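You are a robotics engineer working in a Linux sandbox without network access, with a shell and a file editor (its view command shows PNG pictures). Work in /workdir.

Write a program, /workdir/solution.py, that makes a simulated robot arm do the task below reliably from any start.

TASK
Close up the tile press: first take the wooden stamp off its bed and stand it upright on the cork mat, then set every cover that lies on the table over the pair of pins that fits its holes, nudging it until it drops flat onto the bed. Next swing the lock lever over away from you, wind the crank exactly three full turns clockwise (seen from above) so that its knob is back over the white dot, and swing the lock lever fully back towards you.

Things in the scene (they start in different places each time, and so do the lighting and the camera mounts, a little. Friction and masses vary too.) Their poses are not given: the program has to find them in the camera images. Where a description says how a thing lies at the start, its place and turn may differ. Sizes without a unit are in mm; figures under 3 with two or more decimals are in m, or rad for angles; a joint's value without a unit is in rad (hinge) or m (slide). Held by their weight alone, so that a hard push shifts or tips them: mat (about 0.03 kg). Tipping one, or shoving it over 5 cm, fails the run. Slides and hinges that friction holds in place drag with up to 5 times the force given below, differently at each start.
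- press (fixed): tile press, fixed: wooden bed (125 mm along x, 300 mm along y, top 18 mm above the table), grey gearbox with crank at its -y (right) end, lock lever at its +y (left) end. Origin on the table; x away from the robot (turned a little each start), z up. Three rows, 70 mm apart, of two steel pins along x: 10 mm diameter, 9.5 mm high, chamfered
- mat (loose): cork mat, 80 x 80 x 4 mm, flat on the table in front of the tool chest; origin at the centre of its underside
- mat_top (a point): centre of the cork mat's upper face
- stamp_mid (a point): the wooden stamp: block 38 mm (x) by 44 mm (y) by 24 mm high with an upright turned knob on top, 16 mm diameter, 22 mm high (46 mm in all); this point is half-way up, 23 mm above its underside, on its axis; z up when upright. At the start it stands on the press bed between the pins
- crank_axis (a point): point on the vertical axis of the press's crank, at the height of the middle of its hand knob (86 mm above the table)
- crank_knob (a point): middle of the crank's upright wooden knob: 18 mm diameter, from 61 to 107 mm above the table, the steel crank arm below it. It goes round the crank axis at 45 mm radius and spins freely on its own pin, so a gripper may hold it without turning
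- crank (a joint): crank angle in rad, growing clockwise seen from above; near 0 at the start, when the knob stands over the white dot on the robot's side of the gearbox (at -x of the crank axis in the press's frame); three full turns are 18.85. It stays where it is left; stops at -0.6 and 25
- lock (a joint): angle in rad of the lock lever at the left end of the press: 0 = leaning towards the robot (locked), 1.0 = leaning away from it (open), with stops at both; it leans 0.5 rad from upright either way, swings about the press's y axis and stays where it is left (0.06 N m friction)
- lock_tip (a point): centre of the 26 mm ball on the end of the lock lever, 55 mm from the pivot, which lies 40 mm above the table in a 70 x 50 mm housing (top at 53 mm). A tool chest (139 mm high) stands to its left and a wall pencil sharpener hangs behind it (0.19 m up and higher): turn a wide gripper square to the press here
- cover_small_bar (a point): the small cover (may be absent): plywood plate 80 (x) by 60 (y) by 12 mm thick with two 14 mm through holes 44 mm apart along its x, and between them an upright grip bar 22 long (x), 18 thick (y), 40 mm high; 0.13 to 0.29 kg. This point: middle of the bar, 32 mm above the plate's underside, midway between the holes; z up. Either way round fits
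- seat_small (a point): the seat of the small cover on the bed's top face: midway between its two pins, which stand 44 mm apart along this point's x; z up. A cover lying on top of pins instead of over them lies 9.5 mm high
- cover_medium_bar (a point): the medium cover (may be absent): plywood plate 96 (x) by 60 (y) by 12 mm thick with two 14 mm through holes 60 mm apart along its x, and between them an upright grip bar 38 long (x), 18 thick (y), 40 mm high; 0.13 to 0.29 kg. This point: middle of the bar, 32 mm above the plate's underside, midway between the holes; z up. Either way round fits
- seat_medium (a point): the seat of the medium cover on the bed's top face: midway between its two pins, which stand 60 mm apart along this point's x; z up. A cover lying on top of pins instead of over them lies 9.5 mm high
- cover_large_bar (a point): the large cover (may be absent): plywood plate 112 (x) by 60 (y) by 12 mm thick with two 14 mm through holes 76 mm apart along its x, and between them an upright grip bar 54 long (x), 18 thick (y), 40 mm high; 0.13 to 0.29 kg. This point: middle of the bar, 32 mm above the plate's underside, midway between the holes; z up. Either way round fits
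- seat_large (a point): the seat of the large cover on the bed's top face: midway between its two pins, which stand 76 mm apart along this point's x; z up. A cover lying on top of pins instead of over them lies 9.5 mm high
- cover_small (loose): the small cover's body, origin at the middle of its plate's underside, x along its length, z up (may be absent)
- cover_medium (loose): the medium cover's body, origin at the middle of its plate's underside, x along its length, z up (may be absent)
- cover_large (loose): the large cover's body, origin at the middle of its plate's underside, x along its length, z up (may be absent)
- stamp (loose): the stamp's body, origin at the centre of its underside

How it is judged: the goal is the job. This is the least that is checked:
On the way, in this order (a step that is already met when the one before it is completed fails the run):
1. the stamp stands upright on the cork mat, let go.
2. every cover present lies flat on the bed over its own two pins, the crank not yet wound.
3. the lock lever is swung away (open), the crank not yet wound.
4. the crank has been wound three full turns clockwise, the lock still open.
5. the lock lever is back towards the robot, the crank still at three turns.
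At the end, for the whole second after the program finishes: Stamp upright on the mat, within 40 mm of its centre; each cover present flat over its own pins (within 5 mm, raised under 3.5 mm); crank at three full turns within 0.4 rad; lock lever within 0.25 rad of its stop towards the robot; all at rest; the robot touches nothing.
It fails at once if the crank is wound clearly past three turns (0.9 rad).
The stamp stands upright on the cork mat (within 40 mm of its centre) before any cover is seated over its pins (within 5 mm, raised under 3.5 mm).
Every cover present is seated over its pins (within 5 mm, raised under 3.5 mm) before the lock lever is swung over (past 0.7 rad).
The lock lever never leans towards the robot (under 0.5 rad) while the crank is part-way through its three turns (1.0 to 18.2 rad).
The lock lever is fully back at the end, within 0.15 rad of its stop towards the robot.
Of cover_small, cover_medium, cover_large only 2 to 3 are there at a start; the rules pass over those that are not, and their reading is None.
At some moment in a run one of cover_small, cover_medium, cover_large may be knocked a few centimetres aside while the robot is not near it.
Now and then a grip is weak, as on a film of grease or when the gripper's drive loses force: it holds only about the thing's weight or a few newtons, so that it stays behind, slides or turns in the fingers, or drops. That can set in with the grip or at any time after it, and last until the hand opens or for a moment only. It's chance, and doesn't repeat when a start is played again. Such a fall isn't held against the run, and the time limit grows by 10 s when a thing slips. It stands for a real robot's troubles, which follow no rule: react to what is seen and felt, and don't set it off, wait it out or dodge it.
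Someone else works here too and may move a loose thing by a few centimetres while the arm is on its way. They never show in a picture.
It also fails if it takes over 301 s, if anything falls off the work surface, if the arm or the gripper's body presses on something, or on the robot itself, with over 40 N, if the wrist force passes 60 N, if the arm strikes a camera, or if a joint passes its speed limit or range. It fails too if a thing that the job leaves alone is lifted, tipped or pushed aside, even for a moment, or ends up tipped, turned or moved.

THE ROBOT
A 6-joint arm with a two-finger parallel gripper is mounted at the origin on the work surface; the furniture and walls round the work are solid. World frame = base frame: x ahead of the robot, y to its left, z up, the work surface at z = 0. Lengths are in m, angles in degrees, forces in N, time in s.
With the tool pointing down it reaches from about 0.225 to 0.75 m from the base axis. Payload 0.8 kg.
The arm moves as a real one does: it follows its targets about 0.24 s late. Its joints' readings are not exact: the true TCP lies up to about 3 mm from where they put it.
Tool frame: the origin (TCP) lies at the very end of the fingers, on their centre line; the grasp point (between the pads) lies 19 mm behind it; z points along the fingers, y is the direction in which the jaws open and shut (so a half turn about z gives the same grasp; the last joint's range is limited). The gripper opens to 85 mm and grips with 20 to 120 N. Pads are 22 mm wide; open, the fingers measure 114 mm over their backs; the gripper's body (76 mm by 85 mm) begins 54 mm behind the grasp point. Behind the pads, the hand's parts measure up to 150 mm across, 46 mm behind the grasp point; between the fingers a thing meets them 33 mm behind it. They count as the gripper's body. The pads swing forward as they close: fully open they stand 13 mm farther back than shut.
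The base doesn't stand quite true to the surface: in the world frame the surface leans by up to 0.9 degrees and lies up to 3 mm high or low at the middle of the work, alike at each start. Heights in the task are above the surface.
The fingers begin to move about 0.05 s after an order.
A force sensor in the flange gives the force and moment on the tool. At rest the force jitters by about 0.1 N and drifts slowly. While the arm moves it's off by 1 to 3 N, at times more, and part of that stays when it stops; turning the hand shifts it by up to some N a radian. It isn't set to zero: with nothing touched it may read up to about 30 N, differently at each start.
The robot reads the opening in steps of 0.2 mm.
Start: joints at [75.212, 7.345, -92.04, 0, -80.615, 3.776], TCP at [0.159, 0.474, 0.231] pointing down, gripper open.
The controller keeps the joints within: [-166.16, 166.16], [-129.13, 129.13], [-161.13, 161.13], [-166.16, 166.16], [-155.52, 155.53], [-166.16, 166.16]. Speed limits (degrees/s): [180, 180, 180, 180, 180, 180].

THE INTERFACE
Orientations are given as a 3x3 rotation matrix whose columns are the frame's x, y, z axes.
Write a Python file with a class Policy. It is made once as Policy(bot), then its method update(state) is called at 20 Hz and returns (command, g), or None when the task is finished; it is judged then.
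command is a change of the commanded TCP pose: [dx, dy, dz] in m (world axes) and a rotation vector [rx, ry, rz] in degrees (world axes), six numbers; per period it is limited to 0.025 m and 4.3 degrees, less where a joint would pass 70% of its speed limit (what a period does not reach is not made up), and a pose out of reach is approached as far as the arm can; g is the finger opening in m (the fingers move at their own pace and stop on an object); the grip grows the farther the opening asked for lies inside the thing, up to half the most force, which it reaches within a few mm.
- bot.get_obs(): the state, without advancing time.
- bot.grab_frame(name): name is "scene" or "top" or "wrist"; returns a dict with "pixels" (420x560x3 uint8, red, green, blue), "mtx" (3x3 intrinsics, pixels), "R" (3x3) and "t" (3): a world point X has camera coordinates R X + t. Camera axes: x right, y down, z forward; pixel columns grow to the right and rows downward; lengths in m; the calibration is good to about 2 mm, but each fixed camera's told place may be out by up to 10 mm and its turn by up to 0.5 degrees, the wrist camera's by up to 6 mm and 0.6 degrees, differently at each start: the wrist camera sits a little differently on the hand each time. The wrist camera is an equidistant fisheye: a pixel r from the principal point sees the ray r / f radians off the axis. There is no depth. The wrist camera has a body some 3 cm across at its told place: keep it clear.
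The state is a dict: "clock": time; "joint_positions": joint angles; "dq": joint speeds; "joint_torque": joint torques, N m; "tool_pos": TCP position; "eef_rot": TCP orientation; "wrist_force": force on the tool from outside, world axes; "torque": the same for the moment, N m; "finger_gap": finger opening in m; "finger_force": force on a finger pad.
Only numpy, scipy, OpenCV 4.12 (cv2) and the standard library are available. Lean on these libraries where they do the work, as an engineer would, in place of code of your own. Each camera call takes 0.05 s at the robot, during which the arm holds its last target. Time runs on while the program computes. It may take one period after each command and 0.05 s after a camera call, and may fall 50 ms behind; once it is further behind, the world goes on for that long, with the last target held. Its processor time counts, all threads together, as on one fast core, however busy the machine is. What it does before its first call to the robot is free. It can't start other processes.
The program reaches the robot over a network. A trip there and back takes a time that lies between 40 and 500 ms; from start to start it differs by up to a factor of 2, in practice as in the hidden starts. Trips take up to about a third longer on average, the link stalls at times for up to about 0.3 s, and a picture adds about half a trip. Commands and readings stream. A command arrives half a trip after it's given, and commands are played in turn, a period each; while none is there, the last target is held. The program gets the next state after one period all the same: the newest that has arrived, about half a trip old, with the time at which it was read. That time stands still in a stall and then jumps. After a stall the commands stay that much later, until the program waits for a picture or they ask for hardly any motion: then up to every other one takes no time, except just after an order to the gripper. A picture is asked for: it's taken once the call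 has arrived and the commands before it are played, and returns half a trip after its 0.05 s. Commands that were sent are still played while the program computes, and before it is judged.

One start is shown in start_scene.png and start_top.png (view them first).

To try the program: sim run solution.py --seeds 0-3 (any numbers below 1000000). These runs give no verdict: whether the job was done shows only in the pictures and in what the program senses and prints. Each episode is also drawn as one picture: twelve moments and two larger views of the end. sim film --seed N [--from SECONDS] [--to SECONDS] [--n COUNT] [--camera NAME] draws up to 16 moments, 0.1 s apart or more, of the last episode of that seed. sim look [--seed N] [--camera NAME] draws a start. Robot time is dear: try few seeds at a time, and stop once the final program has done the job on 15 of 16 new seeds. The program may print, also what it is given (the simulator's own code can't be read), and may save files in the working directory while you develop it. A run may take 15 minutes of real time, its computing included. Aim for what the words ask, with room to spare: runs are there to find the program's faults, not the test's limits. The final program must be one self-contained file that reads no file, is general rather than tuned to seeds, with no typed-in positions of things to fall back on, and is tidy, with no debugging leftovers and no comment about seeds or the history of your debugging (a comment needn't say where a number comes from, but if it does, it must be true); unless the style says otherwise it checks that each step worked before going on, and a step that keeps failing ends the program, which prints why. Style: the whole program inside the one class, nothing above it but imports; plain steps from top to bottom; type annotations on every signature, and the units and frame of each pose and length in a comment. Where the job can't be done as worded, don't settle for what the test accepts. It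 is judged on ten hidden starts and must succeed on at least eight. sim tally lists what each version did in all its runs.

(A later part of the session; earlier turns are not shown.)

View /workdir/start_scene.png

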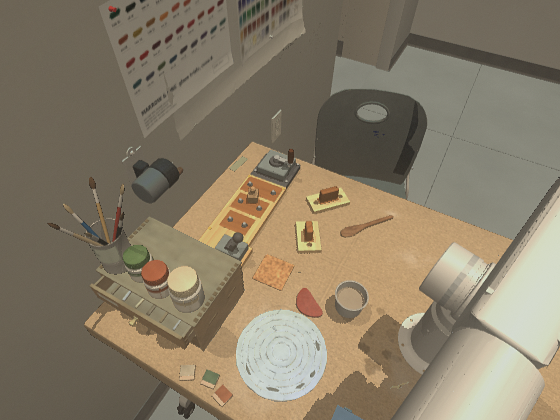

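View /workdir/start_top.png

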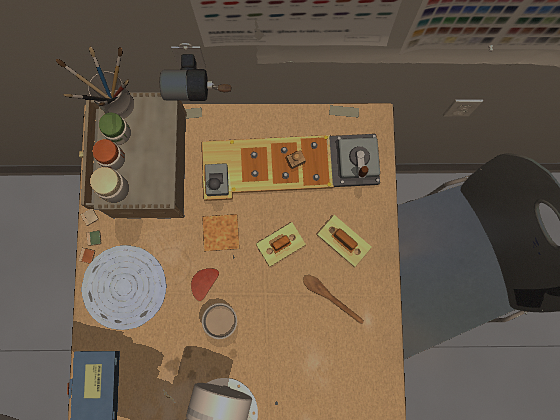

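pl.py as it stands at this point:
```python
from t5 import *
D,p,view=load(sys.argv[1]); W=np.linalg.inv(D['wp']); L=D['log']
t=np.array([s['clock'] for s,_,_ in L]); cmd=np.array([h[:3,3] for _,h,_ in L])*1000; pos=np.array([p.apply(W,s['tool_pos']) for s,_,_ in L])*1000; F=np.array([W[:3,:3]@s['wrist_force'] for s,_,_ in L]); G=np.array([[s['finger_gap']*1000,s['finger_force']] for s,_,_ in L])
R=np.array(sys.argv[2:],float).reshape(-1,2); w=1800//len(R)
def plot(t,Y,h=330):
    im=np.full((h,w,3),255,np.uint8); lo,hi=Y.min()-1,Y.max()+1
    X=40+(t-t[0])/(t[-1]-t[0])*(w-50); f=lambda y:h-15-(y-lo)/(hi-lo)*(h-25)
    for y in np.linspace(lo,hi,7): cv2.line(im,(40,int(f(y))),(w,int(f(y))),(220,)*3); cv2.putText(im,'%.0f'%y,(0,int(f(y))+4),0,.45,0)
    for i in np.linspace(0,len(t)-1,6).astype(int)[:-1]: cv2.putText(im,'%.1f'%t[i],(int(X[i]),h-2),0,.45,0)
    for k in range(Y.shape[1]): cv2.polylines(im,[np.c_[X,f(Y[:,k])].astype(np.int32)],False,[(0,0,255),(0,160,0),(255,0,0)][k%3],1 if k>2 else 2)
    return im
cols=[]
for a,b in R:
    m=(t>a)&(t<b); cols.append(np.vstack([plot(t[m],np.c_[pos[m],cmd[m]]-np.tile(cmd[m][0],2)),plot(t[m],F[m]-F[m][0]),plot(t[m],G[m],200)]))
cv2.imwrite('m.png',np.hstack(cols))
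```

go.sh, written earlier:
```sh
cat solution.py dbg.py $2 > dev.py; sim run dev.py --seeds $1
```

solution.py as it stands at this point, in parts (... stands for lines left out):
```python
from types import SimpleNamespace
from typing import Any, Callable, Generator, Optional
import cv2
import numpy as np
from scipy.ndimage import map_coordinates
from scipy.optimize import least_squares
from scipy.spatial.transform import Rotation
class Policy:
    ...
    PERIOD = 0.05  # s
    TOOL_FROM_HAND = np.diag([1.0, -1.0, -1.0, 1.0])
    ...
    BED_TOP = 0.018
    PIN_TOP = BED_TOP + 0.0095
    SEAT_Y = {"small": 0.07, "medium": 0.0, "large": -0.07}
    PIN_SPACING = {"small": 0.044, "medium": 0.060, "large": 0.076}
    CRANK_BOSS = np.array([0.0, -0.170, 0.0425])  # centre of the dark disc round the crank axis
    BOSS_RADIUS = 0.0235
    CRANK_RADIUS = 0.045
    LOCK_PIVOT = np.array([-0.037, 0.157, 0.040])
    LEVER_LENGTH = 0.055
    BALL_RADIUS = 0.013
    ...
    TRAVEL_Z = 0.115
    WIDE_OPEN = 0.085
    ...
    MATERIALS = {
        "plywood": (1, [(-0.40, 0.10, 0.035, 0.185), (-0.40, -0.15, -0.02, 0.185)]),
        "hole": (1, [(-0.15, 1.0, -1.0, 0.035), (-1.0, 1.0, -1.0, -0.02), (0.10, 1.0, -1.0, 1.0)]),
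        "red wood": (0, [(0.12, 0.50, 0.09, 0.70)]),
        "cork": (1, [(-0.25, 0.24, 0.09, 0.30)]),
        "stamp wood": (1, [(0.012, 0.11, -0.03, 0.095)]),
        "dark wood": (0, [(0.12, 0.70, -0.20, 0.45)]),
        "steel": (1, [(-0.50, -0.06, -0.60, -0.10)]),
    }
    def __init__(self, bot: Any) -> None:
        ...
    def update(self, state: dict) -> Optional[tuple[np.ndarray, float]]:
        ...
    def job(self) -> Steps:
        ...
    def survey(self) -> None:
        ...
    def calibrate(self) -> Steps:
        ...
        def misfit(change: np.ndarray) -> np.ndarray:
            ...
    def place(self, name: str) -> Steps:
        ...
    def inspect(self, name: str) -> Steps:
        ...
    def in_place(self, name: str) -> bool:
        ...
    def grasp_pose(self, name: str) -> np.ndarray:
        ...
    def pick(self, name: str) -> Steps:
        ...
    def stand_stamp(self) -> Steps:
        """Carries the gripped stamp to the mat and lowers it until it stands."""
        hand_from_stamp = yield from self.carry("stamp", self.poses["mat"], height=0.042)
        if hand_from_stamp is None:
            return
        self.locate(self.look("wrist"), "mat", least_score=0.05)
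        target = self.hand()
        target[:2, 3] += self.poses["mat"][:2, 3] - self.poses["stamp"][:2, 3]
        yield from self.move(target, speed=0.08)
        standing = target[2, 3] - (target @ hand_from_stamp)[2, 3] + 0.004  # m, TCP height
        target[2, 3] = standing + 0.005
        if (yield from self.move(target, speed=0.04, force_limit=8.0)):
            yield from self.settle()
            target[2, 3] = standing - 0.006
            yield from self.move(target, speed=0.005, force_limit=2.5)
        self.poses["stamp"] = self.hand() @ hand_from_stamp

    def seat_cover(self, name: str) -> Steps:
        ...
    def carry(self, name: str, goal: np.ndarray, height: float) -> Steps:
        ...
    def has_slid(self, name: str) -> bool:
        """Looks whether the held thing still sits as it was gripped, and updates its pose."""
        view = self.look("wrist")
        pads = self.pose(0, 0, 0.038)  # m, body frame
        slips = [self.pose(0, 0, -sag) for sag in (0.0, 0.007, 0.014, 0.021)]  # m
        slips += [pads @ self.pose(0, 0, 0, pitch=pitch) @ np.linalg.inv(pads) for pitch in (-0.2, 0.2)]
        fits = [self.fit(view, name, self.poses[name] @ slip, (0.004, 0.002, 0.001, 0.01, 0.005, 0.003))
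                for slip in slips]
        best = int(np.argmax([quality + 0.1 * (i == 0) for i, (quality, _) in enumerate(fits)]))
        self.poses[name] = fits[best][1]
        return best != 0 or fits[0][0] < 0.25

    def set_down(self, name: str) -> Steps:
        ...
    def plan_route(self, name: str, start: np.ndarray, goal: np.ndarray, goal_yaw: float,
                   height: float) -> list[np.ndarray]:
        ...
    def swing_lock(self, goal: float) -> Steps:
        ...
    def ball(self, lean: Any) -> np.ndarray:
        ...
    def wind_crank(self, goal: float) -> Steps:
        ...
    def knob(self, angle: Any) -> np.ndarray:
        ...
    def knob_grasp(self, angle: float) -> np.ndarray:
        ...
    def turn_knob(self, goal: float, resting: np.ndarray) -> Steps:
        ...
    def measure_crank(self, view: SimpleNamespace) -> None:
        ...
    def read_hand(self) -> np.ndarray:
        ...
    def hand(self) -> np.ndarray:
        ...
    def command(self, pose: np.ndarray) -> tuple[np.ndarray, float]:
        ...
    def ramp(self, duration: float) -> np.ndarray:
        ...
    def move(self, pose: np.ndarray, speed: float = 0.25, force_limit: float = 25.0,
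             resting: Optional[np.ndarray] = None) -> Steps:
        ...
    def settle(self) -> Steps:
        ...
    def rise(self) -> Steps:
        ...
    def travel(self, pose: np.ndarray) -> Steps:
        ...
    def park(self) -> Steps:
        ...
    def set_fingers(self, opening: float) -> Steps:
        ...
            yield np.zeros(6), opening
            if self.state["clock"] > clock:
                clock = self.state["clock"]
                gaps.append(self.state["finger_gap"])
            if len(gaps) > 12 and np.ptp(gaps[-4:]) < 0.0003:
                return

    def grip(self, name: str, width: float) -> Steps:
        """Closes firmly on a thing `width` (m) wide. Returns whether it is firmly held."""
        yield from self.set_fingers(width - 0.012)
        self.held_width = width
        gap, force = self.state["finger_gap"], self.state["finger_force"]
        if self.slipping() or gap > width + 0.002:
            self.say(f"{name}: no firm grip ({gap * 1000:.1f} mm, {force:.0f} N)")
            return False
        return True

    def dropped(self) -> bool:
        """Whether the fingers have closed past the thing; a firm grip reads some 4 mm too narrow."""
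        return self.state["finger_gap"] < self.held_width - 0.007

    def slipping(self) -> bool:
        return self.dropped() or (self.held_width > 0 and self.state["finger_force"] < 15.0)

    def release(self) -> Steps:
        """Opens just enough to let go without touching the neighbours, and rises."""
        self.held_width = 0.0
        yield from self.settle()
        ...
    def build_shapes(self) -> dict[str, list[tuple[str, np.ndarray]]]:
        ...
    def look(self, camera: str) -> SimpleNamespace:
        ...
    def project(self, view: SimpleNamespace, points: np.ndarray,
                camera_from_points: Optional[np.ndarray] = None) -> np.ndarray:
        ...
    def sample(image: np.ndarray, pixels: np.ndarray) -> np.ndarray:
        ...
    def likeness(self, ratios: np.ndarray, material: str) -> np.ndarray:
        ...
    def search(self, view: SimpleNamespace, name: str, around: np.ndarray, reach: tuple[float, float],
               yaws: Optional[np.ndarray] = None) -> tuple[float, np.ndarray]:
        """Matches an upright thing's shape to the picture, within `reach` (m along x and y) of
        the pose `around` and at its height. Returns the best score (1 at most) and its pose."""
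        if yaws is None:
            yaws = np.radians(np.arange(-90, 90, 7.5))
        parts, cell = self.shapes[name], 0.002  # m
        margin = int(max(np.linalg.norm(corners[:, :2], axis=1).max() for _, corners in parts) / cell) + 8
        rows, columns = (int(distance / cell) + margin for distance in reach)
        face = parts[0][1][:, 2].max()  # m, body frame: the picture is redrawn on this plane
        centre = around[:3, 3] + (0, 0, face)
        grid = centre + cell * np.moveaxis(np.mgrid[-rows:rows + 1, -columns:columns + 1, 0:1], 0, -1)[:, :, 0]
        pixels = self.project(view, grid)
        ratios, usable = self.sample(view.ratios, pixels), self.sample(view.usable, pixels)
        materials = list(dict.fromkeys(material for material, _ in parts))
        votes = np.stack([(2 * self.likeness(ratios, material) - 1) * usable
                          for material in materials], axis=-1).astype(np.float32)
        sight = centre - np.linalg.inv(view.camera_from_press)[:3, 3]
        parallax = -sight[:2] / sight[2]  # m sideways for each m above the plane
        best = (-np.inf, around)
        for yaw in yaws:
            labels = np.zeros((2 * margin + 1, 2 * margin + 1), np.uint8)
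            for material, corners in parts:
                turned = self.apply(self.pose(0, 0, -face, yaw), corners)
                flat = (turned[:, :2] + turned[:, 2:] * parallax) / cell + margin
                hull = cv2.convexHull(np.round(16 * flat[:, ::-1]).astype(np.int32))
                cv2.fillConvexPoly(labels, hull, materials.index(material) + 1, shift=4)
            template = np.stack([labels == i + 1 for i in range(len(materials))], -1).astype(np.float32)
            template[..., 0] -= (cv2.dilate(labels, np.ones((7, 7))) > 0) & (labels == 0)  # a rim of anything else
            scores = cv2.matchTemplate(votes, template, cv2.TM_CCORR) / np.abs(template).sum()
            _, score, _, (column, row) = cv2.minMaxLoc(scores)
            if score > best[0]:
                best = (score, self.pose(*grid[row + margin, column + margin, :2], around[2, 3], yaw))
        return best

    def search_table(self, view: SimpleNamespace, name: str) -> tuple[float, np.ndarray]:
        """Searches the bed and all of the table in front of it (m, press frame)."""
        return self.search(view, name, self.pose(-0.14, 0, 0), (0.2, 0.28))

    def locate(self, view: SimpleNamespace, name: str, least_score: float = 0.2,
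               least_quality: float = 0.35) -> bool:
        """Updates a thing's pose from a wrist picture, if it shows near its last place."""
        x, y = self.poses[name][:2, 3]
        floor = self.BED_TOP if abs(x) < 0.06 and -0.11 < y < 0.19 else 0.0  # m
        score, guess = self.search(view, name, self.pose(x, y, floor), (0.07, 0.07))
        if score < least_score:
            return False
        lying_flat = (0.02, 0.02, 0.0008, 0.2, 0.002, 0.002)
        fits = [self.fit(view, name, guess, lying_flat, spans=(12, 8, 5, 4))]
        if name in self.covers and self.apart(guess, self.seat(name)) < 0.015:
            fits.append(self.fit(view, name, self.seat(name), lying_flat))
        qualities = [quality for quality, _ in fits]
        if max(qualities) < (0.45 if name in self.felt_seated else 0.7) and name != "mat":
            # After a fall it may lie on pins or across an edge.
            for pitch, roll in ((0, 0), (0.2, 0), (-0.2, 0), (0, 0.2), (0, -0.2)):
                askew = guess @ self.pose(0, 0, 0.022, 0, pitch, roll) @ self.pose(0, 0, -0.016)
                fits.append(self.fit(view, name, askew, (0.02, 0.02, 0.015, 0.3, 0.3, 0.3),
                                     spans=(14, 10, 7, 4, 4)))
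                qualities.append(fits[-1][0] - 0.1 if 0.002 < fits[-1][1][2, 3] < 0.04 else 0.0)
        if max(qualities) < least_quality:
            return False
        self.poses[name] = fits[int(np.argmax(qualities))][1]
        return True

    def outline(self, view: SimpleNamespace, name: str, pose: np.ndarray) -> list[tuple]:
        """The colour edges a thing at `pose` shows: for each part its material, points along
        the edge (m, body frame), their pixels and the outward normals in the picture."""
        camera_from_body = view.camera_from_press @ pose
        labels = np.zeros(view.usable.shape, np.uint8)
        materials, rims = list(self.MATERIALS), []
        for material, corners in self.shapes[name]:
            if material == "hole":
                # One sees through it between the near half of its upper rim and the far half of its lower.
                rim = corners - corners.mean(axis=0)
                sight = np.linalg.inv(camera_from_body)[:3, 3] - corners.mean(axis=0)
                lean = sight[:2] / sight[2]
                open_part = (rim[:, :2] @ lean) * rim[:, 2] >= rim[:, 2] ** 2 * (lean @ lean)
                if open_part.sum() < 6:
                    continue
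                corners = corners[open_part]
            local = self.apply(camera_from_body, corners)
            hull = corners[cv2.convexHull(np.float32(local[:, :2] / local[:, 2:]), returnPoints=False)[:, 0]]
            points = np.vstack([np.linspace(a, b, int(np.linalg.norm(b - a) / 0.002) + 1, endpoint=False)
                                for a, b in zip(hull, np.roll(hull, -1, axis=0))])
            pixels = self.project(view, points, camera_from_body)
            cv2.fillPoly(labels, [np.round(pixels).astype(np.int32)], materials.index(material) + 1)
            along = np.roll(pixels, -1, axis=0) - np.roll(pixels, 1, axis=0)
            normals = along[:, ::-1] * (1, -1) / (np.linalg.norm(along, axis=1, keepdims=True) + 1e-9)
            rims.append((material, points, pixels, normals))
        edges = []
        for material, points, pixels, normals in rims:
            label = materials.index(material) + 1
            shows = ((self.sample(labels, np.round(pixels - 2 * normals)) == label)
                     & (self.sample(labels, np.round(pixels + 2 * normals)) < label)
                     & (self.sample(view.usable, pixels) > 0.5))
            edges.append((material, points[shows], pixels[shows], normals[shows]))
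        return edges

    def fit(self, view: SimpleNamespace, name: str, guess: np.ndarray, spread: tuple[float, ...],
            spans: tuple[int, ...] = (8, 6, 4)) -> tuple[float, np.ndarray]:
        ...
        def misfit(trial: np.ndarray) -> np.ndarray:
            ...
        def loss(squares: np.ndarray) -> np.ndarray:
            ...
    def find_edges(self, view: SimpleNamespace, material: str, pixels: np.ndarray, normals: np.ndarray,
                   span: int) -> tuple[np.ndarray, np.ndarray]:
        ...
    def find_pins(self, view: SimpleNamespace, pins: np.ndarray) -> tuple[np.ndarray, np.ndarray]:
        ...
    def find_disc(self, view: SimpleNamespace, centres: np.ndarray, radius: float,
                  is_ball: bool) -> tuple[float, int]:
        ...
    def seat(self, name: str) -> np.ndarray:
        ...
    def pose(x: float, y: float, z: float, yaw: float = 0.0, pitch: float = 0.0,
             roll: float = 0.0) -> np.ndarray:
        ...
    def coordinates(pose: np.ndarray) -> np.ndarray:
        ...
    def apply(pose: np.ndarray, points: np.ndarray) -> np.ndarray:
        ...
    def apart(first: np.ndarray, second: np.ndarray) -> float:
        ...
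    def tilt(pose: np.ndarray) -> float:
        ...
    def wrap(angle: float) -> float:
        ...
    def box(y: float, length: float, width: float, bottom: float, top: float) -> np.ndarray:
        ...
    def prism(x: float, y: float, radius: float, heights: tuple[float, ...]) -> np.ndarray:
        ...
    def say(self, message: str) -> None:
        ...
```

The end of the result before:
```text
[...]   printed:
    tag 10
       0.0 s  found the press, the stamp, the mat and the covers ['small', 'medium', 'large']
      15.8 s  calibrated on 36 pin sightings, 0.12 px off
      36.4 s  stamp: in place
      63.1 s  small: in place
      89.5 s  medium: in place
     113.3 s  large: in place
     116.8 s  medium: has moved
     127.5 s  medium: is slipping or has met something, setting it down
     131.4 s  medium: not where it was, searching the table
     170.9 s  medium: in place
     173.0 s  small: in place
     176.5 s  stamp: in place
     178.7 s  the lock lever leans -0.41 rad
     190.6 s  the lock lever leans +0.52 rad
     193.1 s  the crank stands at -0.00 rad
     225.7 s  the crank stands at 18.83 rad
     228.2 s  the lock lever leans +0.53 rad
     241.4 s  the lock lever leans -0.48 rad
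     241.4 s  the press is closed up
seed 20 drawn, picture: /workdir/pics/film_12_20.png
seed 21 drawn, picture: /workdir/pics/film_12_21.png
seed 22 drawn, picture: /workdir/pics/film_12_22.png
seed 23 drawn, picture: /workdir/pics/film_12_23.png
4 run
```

```bash
cd /workdir; for t in 8 9 10; do echo == $t; grep -B16 -A22 -m1 'has moved' data/r$t/log.txt | cut -c1-150; done; grep -B22 -m1 'stamp: is slip' data/r9/log.txt | cut -c1-150; python3 pl.py 9 20 30 57 61 122 126
```

View /workdir/m.png

```text
== 8
81.2 #25 stopped [  2.4 -70.3  36.5   0.2  -8.   -0.1] to [  2.  -70.1  32.1   0.2  -7.9  -0. ]
84.4 #26 search large 0.69 [  0.4 -68.1  18.    0.    0.    0. ]
84.4 #26 fit large 0.87 [  0.5 -70.   17.8  -0.1   0.   -0. ] from [  0.4 -68.1  18.    0.    0.    0. ]
84.4 #26 fit large 0.87 [  0.5 -70.   17.8  -0.1   0.   -0. ] from [  0. -70.  18.   0.   0.   0.]
84.4 #26 search mat 0.11 [-165.   172.4    0.   -82.5    0.     0. ]
84.4 #26 == large: in place
86.0 #27 search medium 0.52 [ 10.7 -70.   18.    0.    0.    0. ]
86.0 #27 fit medium 0.68 [  7.9 -70.2  17.5   0.4  -0.   -0. ] from [ 10.7 -70.   18.    0.    0.    0. ]
86.0 #27 search mat 0.06 [-111.   174.4    0.   -22.5    0.     0. ]
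87.9 #28 search medium 0.59 [ -6.1 -68.2  18.    0.    0.    0. ]
87.9 #28 fit medium 0.58 [ -6.2 -70.   18.2   0.3   0.   -0. ] from [ -6.1 -68.2  18.    0.    0.    0. ]
87.9 #28 fit medium 0.62 [ -7.  -70.   18.4   0.2   1.5  -0.1] from [ -6.1 -68.2  24.    0.    0.    0. ]
87.9 #28 fit medium 0.61 [ -7.1 -70.   18.3   0.3   1.6  -0.1] from [ -9.3 -68.2  24.3   0.   11.5   0. ]
87.9 #28 fit medium 0.61 [ -7.  -70.   18.4   0.2   1.5  -0.1] from [ -3.  -68.2  24.3   0.  -11.5   0. ]
87.9 #28 fit medium 0.54 [  0.  -68.4  33.6   0.3   1.9   7.4] from [ -6.1 -65.1  24.3   0.    0.   11.5]
87.9 #28 fit medium 0.63 [ -7.1 -70.   18.3   0.2   1.5  -0.1] from [ -6.1 -71.4  24.3   0.    0.  -11.5]
87.9 #28 == medium: has moved
89.9 #29 search medium 0.6 [ -6.2 -70.   18.    0.    0.    0. ]
89.9 #29 fit medium 0.59 [ -6.6 -70.   18.2   0.1   0.   -0. ] from [ -6.2 -70.   18.    0.    0.    0. ]
89.9 #29 fit medium 0.63 [ -6.9 -70.1  19.6  -0.    1.6   0. ] from [ -6.2 -70.   24.    0.    0.    0. ]
89.9 #29 fit medium 0.62 [ -6.9 -70.1  19.8  -0.    1.6   0. ] from [ -9.3 -70.   24.3   0.   11.5   0. ]
89.9 #29 fit medium 0.65 [ -6.4 -70.   20.9  -0.    1.4   0.3] from [ -3.  -70.   24.3   0.  -11.5   0. ]
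89.9 #29 fit medium 0.56 [ -3.1 -68.8  29.1   0.1   0.6   6.5] from [ -6.2 -66.8  24.3   0.    0.   11.5]
89.9 #29 fit medium 0.62 [ -6.9 -70.1  19.6  -0.    1.6  -0. ] from [ -6.2 -73.2  24.3   0.    0.  -11.5]
89.9 #29 search mat 0.1 [-167.   184.4    0.   -90.     0.     0. ]
91.6 #30 search medium 0.53 [ -6.6 -70.   18.    0.    0.    0. ]
91.6 #30 fit medium 0.52 [ -6.4 -70.   18.2   0.    0.    0. ] from [ -6.6 -70.   18.    0.    0.    0. ]
91.6 #30 fit medium 0.51 [ -6.5 -70.   19.5   0.2   1.5   0.3] from [ -6.6 -70.   24.    0.    0.    0. ]
91.6 #30 fit medium 0.51 [ -6.5 -70.   19.5   0.2   1.6   0.3] from [ -9.7 -70.   24.3   0.   11.5   0. ]
91.6 #30 fit medium 0.51 [ -6.2 -70.   20.    0.2   1.5   0.4] from [ -3.4 -70.   24.3   0.  -11.5   0. ]
91.6 #30 fit medium 0.36 [ -5.6 -65.8  21.9  -5.3   1.4   8.6] from [ -6.6 -66.8  24.3   0.    0.   11.5]
91.6 #30 fit medium 0.52 [ -6.6 -70.   19.2   0.1   1.4   0.2] from [ -6.6 -73.2  24.3   0.    0.  -11.5]
96.4 #31 fit medium 0.29 [ -6.  -69.7  45.7   0.3   0.1   0. ] from [ -6.4 -70.   46.    0.    0.    0. ]
96.4 #31 fit medium 0.21 [ -7.4 -68.8  40.2  -0.2   0.   -0.1] from [ -6.4 -70.   39.    0.    0.    0. ]
96.4 #31 fit medium 0.24 [ -6.4 -66.7  31.7  -0.3   0.    0. ] from [ -6.4 -70.   32.    0.    0.    0. ]
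96.4 #31 fit medium 0.25 [ -7.9 -65.5  25.4   0.    0.   -0. ] from [ -6.4 -70.   25.    0.    0.    0. ]
96.4 #31 fit medium 0.27 [  2.3 -69.7  46.9   0.2 -11.5  -0. ] from [  1.2 -70.   46.8   0.  -11.5   0. ]
96.4 #31 fit medium 0.25 [-14.1 -69.8  46.8   0.1  11.4   0. ] from [-13.9 -70.   46.8   0.   11.5   0. ]
98.3 #32 fit medium 0.28 [-1.  -9.4 46.  -0.1  0.1  0. ] from [-0.9 -9.  46.   0.   0.   0. ]
== 9
167.5 #46 stopped [  2.7 -70.5  37.2   0.1  -8.   -0.1] to [  2.2 -70.3  32.7   0.   -7.9  -0.1]
170.6 #47 search large 0.63 [  0.6 -70.2  18.    0.    0.    0. ]
170.6 #47 fit large 0.87 [  0.9 -70.2  17.7  -0.2   0.    0. ] from [  0.6 -70.2  18.    0.    0.    0. ]
170.6 #47 fit large 0.88 [  0.9 -70.2  17.7  -0.2   0.    0. ] from [  0. -70.  18.   0.   0.   0.]
170.6 #47 search mat 0.06 [-96.9 132.    0.  -52.5   0.    0. ]
170.6 #47 == large: in place
172.5 #48 search medium 0.56 [ 10.5 -70.2  18.    0.    0.    0. ]
172.5 #48 fit medium 0.7 [  8.3 -70.5  17.8  -0.2  -0.   -0. ] from [ 10.5 -70.2  18.    0.    0.    0. ]
172.5 #48 search mat 0.07 [-122.9  224.     0.   -22.5    0.     0. ]
174.3 #49 search medium 0.66 [ -5.7 -68.5  18.    0.    0.    0. ]
174.3 #49 fit medium 0.57 [ -5.2 -70.2  18.3   0.2   0.    0. ] from [ -5.7 -68.5  18.    0.    0.    0. ]
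174.3 #49 fit medium 0.64 [ -1.  -69.2  29.6  -0.1   1.2   3.2] from [ -5.7 -68.5  24.    0.    0.    0. ]
174.3 #49 fit medium 0.6 [ -3.9 -69.9  23.    0.1   1.4   1.2] from [ -8.8 -68.5  24.3   0.   11.5   0. ]
174.3 #49 fit medium 0.65 [ -0.9 -69.3  29.5  -0.1   1.2   3.1] from [ -2.5 -68.5  24.3   0.  -11.5   0. ]
174.3 #49 fit medium 0.54 [  2.1 -68.8  34.6   0.3   0.7   7.2] from [ -5.7 -65.3  24.3   0.    0.   11.5]
174.3 #49 fit medium 0.59 [ -3.6 -69.9  23.6   0.    1.2   1.3] from [ -5.7 -71.7  24.3   0.    0.  -11.5]
174.3 #49 == medium: has moved
176.6 #50 search medium 0.61 [ -7.2 -70.2  18.    0.    0.    0. ]
176.6 #50 fit medium 0.57 [ -6.2 -70.2  18.1  -0.1   0.   -0. ] from [ -7.2 -70.2  18.    0.    0.    0. ]
176.6 #50 fit medium 0.69 [ -6.3 -70.   21.6  -0.4   2.3   0.6] from [ -7.2 -70.2  24.    0.    0.    0. ]
176.6 #50 fit medium 0.66 [ -6.7 -70.1  20.7  -0.3   2.3   0.5] from [-10.4 -70.2  24.3   0.   11.5   0. ]
176.6 #50 fit medium 0.68 [ -6.4 -70.1  21.3  -0.4   2.3   0.5] from [ -4.  -70.2  24.3   0.  -11.5   0. ]
176.6 #50 fit medium 0.56 [ -4.  -69.1  26.7  -1.    1.4   6.1] from [ -7.2 -67.   24.3   0.    0.   11.5]
176.6 #50 fit medium 0.64 [ -6.6 -70.2  20.4  -0.3   2.2   0.3] from [ -7.2 -73.4  24.3   0.    0.  -11.5]
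176.6 #50 search mat 0.06 [-132.9  168.     0.   -45.     0.     0. ]
178.2 #51 search medium 0.63 [ -6.3 -68.   18.    0.    0.    0. ]
178.2 #51 fit medium 0.58 [ -5.7 -70.3  18.1  -0.2   0.   -0. ] from [ -6.3 -68.   18.    0.    0.    0. ]
178.2 #51 fit medium 0.63 [ -6.3 -70.3  19.   -0.1   1.7   0.2] from [ -6.3 -68.   24.    0.    0.    0. ]
178.2 #51 fit medium 0.61 [ -6.1 -70.2  19.4  -0.1   1.7   0.3] from [ -9.5 -68.   24.3   0.   11.5   0. ]
178.2 #51 fit medium 0.6 [ -5.8 -70.2  19.9  -0.1   1.6   0.4] from [ -3.1 -68.   24.3   0.  -11.5   0. ]
178.2 #51 fit medium 0.54 [  3.7 -69.3  38.5  -0.6  -0.1   7.5] from [ -6.3 -64.9  24.3   0.    0.   11.5]
178.2 #51 fit medium 0.62 [ -6.3 -70.3  18.9  -0.1   1.7   0.2] from [ -6.3 -71.2  24.3   0.    0.  -11.5]
183.0 #52 fit medium 0.4 [ -5.2 -69.9  46.   -0.1   0.    0. ] from [ -5.7 -70.3  46.   -0.2   0.    0. ]
183.0 #52 fit medium 0.28 [ -6.2 -69.7  39.9  -0.2  -0.   -0. ] from [ -5.7 -70.3  39.   -0.2   0.    0. ]
183.0 #52 fit medium 0.18 [ -6.3 -69.3  32.2  -0.2  -0.   -0. ] from [ -5.7 -70.3  32.   -0.2   0.    0. ]
183.0 #52 fit medium 0.25 [ -7.3 -71.1  25.2  -0.1  -0.   -0. ] from [ -5.7 -70.3  25.   -0.2   0.    0. ]
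183.0 #52 fit medium 0.34 [  4.3 -69.8  47.2   0.1 -11.5  -0. ] from [  1.8 -70.3  46.8  -0.2 -11.5   0. ]
183.0 #52 fit medium 0.4 [-13.  -69.8  47.4  -0.3  11.4  -0.1] from [-13.3 -70.3  46.8  -0.2  11.5   0. ]
184.4 #52 stopped [ -0.5 -34.4  66.7   0.   -8.1  -0.6] to [ 0.6 -9.5 65.  -0.2 -8.  -0. ]
== 10
110.5 #31 stopped [  2.5 -70.6  36.7   0.2  -8.1  -0. ] to [  2.2 -70.5  33.2   0.2  -8.   -0. ]
113.3 #32 search large 0.68 [  0.4 -70.1  18.    0.    0.    0. ]
113.3 #32 fit large 0.94 [  0.7 -70.2  17.8  -0.    0.   -0. ] from [  0.4 -70.1  18.    0.    0.    0. ]
113.3 #32 fit large 0.94 [  0.7 -70.2  17.8  -0.    0.   -0. ] from [  0. -70.  18.   0.   0.   0.]
113.3 #32 search mat 0.11 [-202.2  149.2    0.   -45.     0.     0. ]
113.3 #32 == large: in place
114.9 #33 search medium 0.52 [ 10.7 -70.1  18.    0.    0.    0. ]
114.9 #33 fit medium 0.71 [  8.1 -70.4  17.7   0.   -0.   -0. ] from [ 10.7 -70.1  18.    0.    0.    0. ]
114.9 #33 search mat 0.07 [-112.2  179.2    0.   -37.5    0.     0. ]
116.8 #34 search medium 0.54 [ -5.9 -68.4  18.    0.    0.    0. ]
116.8 #34 fit medium 0.57 [ -5.9 -70.2  18.1   0.1   0.   -0. ] from [ -5.9 -68.4  18.    0.    0.    0. ]
116.8 #34 fit medium 0.59 [ -6.1 -70.2  19.2   0.1   1.5   0.1] from [ -5.9 -68.4  24.    0.    0.    0. ]
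116.8 #34 fit medium 0.62 [ -6.5 -70.2  18.6   0.1   1.5   0. ] from [ -9.1 -68.4  24.3   0.   11.5   0. ]
116.8 #34 fit medium 0.64 [ -6.5 -70.2  18.5   0.1   1.5  -0. ] from [ -2.7 -68.4  24.3   0.  -11.5   0. ]
116.8 #34 fit medium 0.53 [  0.3 -68.6  33.6   0.3   2.1   7.4] from [ -5.9 -65.2  24.3   0.    0.   11.5]
116.8 #34 fit medium 0.64 [ -6.8 -70.2  18.1   0.1   1.5  -0.1] from [ -5.9 -71.6  24.3   0.    0.  -11.5]
116.8 #34 == medium: has moved
118.8 #35 search medium 0.61 [ -7.9 -68.2  18.    0.    0.    0. ]
118.8 #35 fit medium 0.71 [ -6.5 -70.2  18.2   0.    0.   -0. ] from [ -7.9 -68.2  18.    0.    0.    0. ]
118.8 #35 search mat 0.12 [-200.2  137.2    0.   -37.5    0.     0. ]
120.3 #36 search medium 0.58 [ -6.5 -70.2  18.    0.    0.    0. ]
120.3 #36 fit medium 0.61 [ -6.1 -70.2  18.1   0.3   0.    0. ] from [ -6.5 -70.2  18.    0.    0.    0. ]
120.3 #36 fit medium 0.66 [ -6.4 -70.3  19.1   0.3   1.5   0.2] from [ -6.5 -70.2  24.    0.    0.    0. ]
120.3 #36 fit medium 0.66 [ -6.5 -70.2  19.    0.3   1.5   0.2] from [ -9.7 -70.2  24.3   0.   11.5   0. ]
120.3 #36 fit medium 0.64 [ -6.4 -70.2  19.1   0.4   1.4   0.2] from [ -3.3 -70.2  24.3   0.  -11.5   0. ]
120.3 #36 fit medium 0.62 [ -5.8 -70.2  20.4  -0.2   1.3   0.4] from [ -6.5 -67.1  24.3   0.    0.   11.5]
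120.3 #36 fit medium 0.66 [ -6.5 -70.2  18.9   0.3   1.5   0.2] from [ -6.5 -73.4  24.3   0.    0.  -11.5]
125.3 #37 fit medium 0.34 [ -6.  -69.9  45.6   0.2   0.1   0. ] from [ -6.1 -70.2  46.    0.3   0.    0. ]
125.3 #37 fit medium 0.24 [ -6.9 -69.3  40.1   0.4  -0.   -0.1] from [ -6.1 -70.2  39.    0.3   0.    0. ]
125.3 #37 fit medium 0.17 [ -7.7 -69.4  32.5   0.3  -0.   -0. ] from [ -6.1 -70.2  32.    0.3   0.    0. ]
125.3 #37 fit medium 0.15 [ -7.3 -71.4  25.1   0.1  -0.    0. ] from [ -6.1 -70.2  25.    0.3   0.    0. ]
125.3 #37 fit medium 0.35 [  1.2 -69.8  46.1   0.3 -11.4  -0. ] from [  1.4 -70.2  46.8   0.3 -11.5   0. ]
125.3 #37 fit medium 0.29 [-13.7 -69.6  47.1   0.4  11.4   0. ] from [-13.7 -70.3  46.8   0.3  11.5   0. ]
127.5 #38 fit medium 0.12 [ -1.3 -12.3  46.6   0.1  -0.    0. ] from [-0.9 -9.1 46.  -0.   0.   0. ]
127.5 #38 fit medium 0.11 [ -1.8 -12.1  38.8   0.2  -0.    0. ] from [-0.9 -9.1 39.  -0.   0.   0. ]
127.5 #38 fit medium 0.14 [ -2.4 -11.5  32.    0.2  -0.    0. ] from [-0.9 -9.1 32.  -0.   0.   0. ]
127.5 #38 fit medium 0.15 [ -3.1 -10.4  25.1   0.5  -0.    0. ] from [-0.9 -9.1 25.  -0.   0.   0. ]
127.5 #38 fit medium 0.22 [  3.4 -13.8  45.1   0.1 -11.5   0. ] from [  6.7  -9.1  46.8  -0.  -11.5   0. ]
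127.5 #38 fit medium 0.1 [-10.6 -13.4  47.3  -0.2  11.4  -0. ] from [-8.4 -9.1 46.8 -0.  11.5  0. ]
0.0 #1 search large 0.82 [-168.    62.     0.    22.5    0.     0. ]
0.0 #1 search stamp 0.65 [ -2.  -52.   18.   82.5   0.    0. ]
0.0 #1 == found the press, the stamp, the mat and the covers ['small', 'medium', 'large']
5.3 #2 search press 0.66 [0. 4. 0. 0. 0. 0.]
15.9 #7 == calibrated on 36 pin sightings, 0.15 px off
15.9 #7 cal [ 565.2 -161.6   -0.8    1.5    0.3    0.1] [ 0.5  1.2  3.4 -0.5  0.1  0.1]
17.3 #8 search stamp 0.59 [ -2. -52.  18. -75.   0.   0.]
17.3 #8 fit stamp 0.9 [ -4.1 -53.4  17.9 -92.1  -0.    0. ] from [ -2. -52.  18. -75.   0.   0.]
17.3 #8 search mat 0.46 [-166.   204.     0.    -7.5    0.     0. ]
17.3 #8 search medium 0.69 [-166.   -58.     0.   -82.5    0.     0. ]
17.3 #8 fit medium 0.88 [-164.7  -58.7   -0.1  -82.7    0.    -0. ] from [-166.   -58.     0.   -82.5    0.     0. ]
17.3 #8 search large 0.77 [-170.    62.     0.    22.5    0.     0. ]
17.3 #8 fit large 0.89 [-169.6   60.6   -0.5   19.6    0.     0. ] from [-170.    62.     0.    22.5    0.     0. ]
17.3 #8 search small 0.16 [-174.  -112.     0.    -7.5    0.     0. ]
18.9 #9 search stamp 0.62 [ -2.1 -53.4  18.   75.    0.    0. ]
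18.9 #9 fit stamp 0.92 [ -4.  -53.6  17.7  87.2  -0.   -0. ] from [ -2.1 -53.4  18.   75.    0.    0. ]
23.5 #10 fit stamp 0.77 [ -3.5 -54.1  41.7  87.2  -0.   -0. ] from [ -4.  -53.6  42.   87.2   0.    0. ]
23.5 #10 fit stamp 0.88 [ -1.8 -53.5  35.4  87.2   0.    0. ] from [ -4.  -53.6  35.   87.2   0.    0. ]
23.5 #10 fit stamp 0.68 [  0.1 -52.8  28.6  87.2  -0.    0. ] from [ -4.  -53.6  28.   87.2   0.    0. ]
23.5 #10 fit stamp 0.67 [  2.  -52.1  21.6  87.2  -0.    0. ] from [ -4.  -53.6  21.   87.2   0.    0. ]
23.5 #10 fit stamp 0.59 [ -3.2 -52.1  41.7  87.4 -11.4  -0. ] from [ -3.6 -46.1  42.8  87.2 -11.5   0. ]
23.5 #10 fit stamp 0.52 [ -3.4 -55.2  41.8  87.1  11.5  -0. ] from [ -4.3 -61.2  42.8  87.2  11.5   0. ]
23.5 #10 == stamp: is slipping or has met something, setting it down
```

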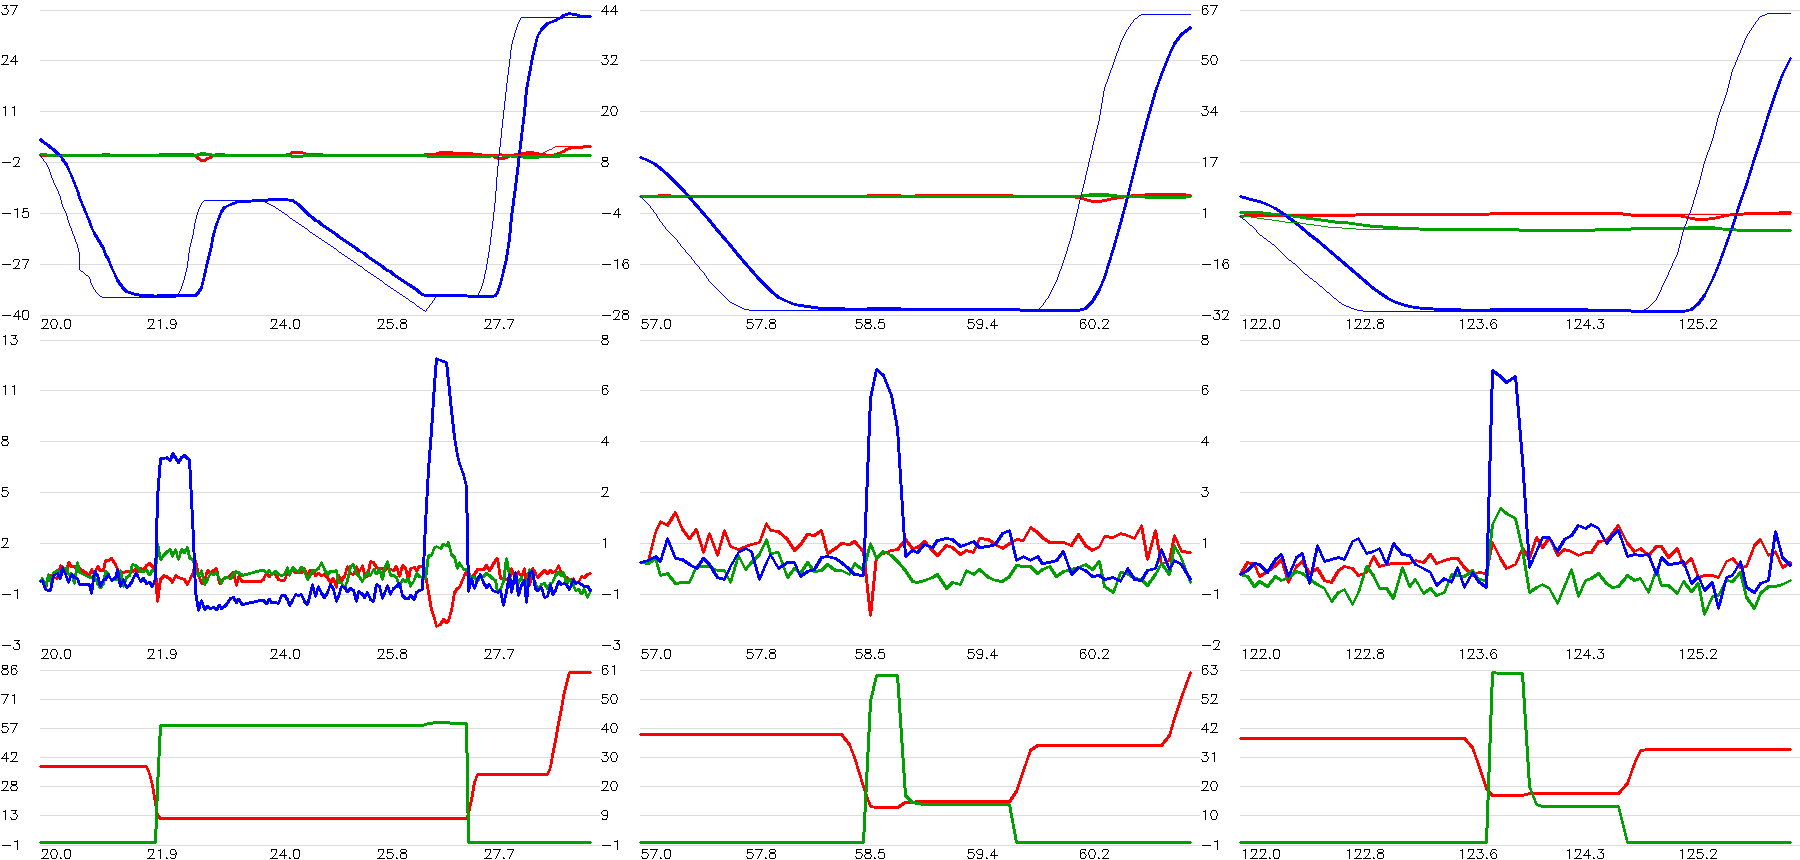

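```bash
cd /workdir; python3 - <<'E'
s=open('solution.py').read()
def rep(a,b):
    global s
    assert a in s,a
    s=s.replace(a,b)
a=s.index('    def locate('); b=s.index('    def outline(')
s=s[:a]+'''    def locate(self, view: SimpleNamespace, name: str, least_score: float = 0.15,
               least_quality: float = 0.35) -> bool:
        """Updates a thing's pose from a wrist picture, if it shows near its last place."""
        lying_flat = (0.02, 0.02, 0.0008, 0.2, 0.002, 0.002)
        if name in self.felt_seated:
            quality, self.poses[name] = self.fit(view, name, self.seat(name), lying_flat)
            if quality > 0.45 and self.in_place(name):
                return True
            self.felt_seated.discard(name)
        x, y = self.poses[name][:2, 3]
        floor = self.BED_TOP if abs(x) < 0.06 and -0.11 < y < 0.19 else 0.0  # m
        score, guess = self.search(view, name, self.pose(x, y, floor), (0.07, 0.07))
        if score < least_score:
            return False
        quality, pose = self.fit(view, name, guess, lying_flat, spans=(12, 8, 5, 4))
        if quality < 0.75 and name != "mat":
            # After a fall it may lie on pins or across an edge.
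            for pitch, roll in ((0, 0), (0.2, 0), (-0.2, 0), (0, 0.2), (0, -0.2)):
                tipped = guess @ self.pose(0, 0, 0.022, 0, pitch, roll) @ self.pose(0, 0, -0.016)
                askew_quality, askew = self.fit(view, name, tipped, (0.02, 0.02, 0.015, 0.3, 0.3, 0.3),
                                                spans=(14, 10, 7, 4, 4))
                if askew_quality - 0.08 > quality and 0.002 < askew[2, 3] < 0.04:
                    quality, pose = askew_quality - 0.08, askew
        if quality < least_quality:
            return False
        self.poses[name] = pose
        return True

'''+s[b:]
rep('''        best = (-np.inf, around)
''','''        free = np.ones((2 * (rows - margin) + 1, 2 * (columns - margin) + 1), np.uint8)
        for other in self.covers:  # the covers look alike, so keep off the others' places
            if other != name:
                gaps = grid[margin:-margin, margin:-margin, :2] - self.poses[other][:2, 3]
                free[np.linalg.norm(gaps, axis=-1) < 0.03] = 0
        best = (-np.inf, around)
''')
rep("cv2.minMaxLoc(scores)","cv2.minMaxLoc(scores, free)")
rep("for sag in (0.0, 0.007, 0.014, 0.021)]","for sag in (0.0, 0.009, 0.017, 0.025)]")
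rep("quality + 0.1 * (i == 0)","quality + 0.15 * (i == 0)")
rep('''        if (yield from self.move(target, speed=0.04, force_limit=8.0)):''','''        if (yield from self.move(target, speed=0.015, force_limit=6.0)):''')
rep('self.state["finger_force"] < 15.0','self.state["finger_force"] < 30.0')
a=s.index('    def grip('); b=s.index('    def dropped(')
s=s[:a]+'''    def grip(self, name: str, width: float) -> Steps:
        """Closes firmly on a thing `width` (m) wide. Returns whether it is firmly held."""
        self.held_width = width
        for _ in range(3):
            yield from self.set_fingers(width - 0.012)
            gap, force = self.state["finger_gap"], self.state["finger_force"]
            if self.dropped() or gap > width + 0.002:
                self.say(f"{name}: missed, the fingers closed to {gap * 1000:.1f} mm")
                return False
            if not self.slipping():
                return True
            self.say(f"{name}: the grip is weak ({force:.0f} N), taking a new one")
            yield from self.set_fingers(0.034)
        return False

'''+s[b:]
open('solution.py','w').write(s)
E
cat > x_drop.py <<'E'
    # (thing, x of hand at which it is let go, extra y)
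    DROPS=PLAN
    def command(s,pose):
        c,g=super().command(pose)
        if s.held_width and s.DROPS and not getattr(s,'drop',0):
            n,test=s.DROPS[0]
            if n==getattr(s,'cur',None) and eval(test,dict(x=pose[0,3],y=pose[1,3],z=pose[2,3],a=s.crank_angle,np=np)):
                s.DROPS=s.DROPS[1:]; s.drop=14; s.say(f'TEST DROP {n} {C(pose)}')
        return c,g
    def grip(s,n,w):
        s.cur=n; return (yield from super().grip(n,w))
    _upd=update
    def update(s,st):
        if getattr(s,'drop',0):
            s.drop-=1; st=dict(st,finger_force=58.) if s.drop>4 else st
        r=s._upd(st)
        if r is not None and getattr(s,'drop',0)>8: r=(r[0],0.024)
        return r
E
sed "s/PLAN/[('stamp','x<-0.012 and z>.068'),('stamp','x<-0.1 and z>.068'),('medium','x>-0.075'),('medium','x>-0.02'),('large','x>-0.012'),('crank knob','a>6.5')]/" x_drop.py > x1.py; sh go.sh 20 x1.py
```

```text
seed 20: ran (240.13 s, 6.53 s of it while the program computed)
  peaks (forces smoothed over 0.04 s; joint_speed as a share of its limit): {'wrist_N': 38.74, 'joint_speed': 0.51}; upsets: ['mat was moved 26 mm at 3.2 s']
  printed:
    tag 12
       0.0 s  found the press, the stamp, the mat and the covers ['medium', 'large']
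      15.8 s  calibrated on 36 pin sightings, 0.17 px off
      24.0 s  TEST DROP stamp [ -14.6  -25.    69.5 -135.    -0.    -0. ]
      25.0 s  stamp: slipped out of the fingers
      37.0 s  TEST DROP stamp [-102.7   90.9   70.1 -135.    -0.    -0. ]
      38.3 s  stamp: slipped out of the fingers
      60.2 s  stamp: in place
      74.0 s  TEST DROP medium [-70.   -1.3  65.9   8.   -8.   -0. ]
      75.3 s  medium: slipped out of the fingers
      88.0 s  TEST DROP medium [-19.3  -0.5  65.3   5.7  -8.   -0. ]
      89.2 s  medium: slipped out of the fingers
      91.8 s  medium: not where it was, searching the table
     120.4 s  medium: in place
     134.5 s  TEST DROP large [-10.1 -70.8  65.2   0.4  -7.9  -0.1]
     135.7 s  large: is slipping or has met something, setting it down
     158.1 s  large: in place
     160.0 s  medium: in place
     163.6 s  stamp: in place
     165.9 s  the lock lever leans -0.43 rad
     178.1 s  the lock lever leans +0.52 rad
     180.5 s  the crank stands at -0.05 rad
     194.2 s  TEST DROP crank knob [ -33.4 -143.5   72.1 -160.     7.     0. ]
     194.7 s  the crank knob has slipped in the fingers
     198.9 s  the crank stands at 7.17 rad
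     223.0 s  the crank stands at 18.84 rad
     225.4 s  the lock lever leans +0.52 rad
     238.4 s  the lock lever leans -0.48 rad
     238.4 s  the press is closed up
seed 20 drawn, picture: /workdir/pics/film_13_20.png
1 run
```

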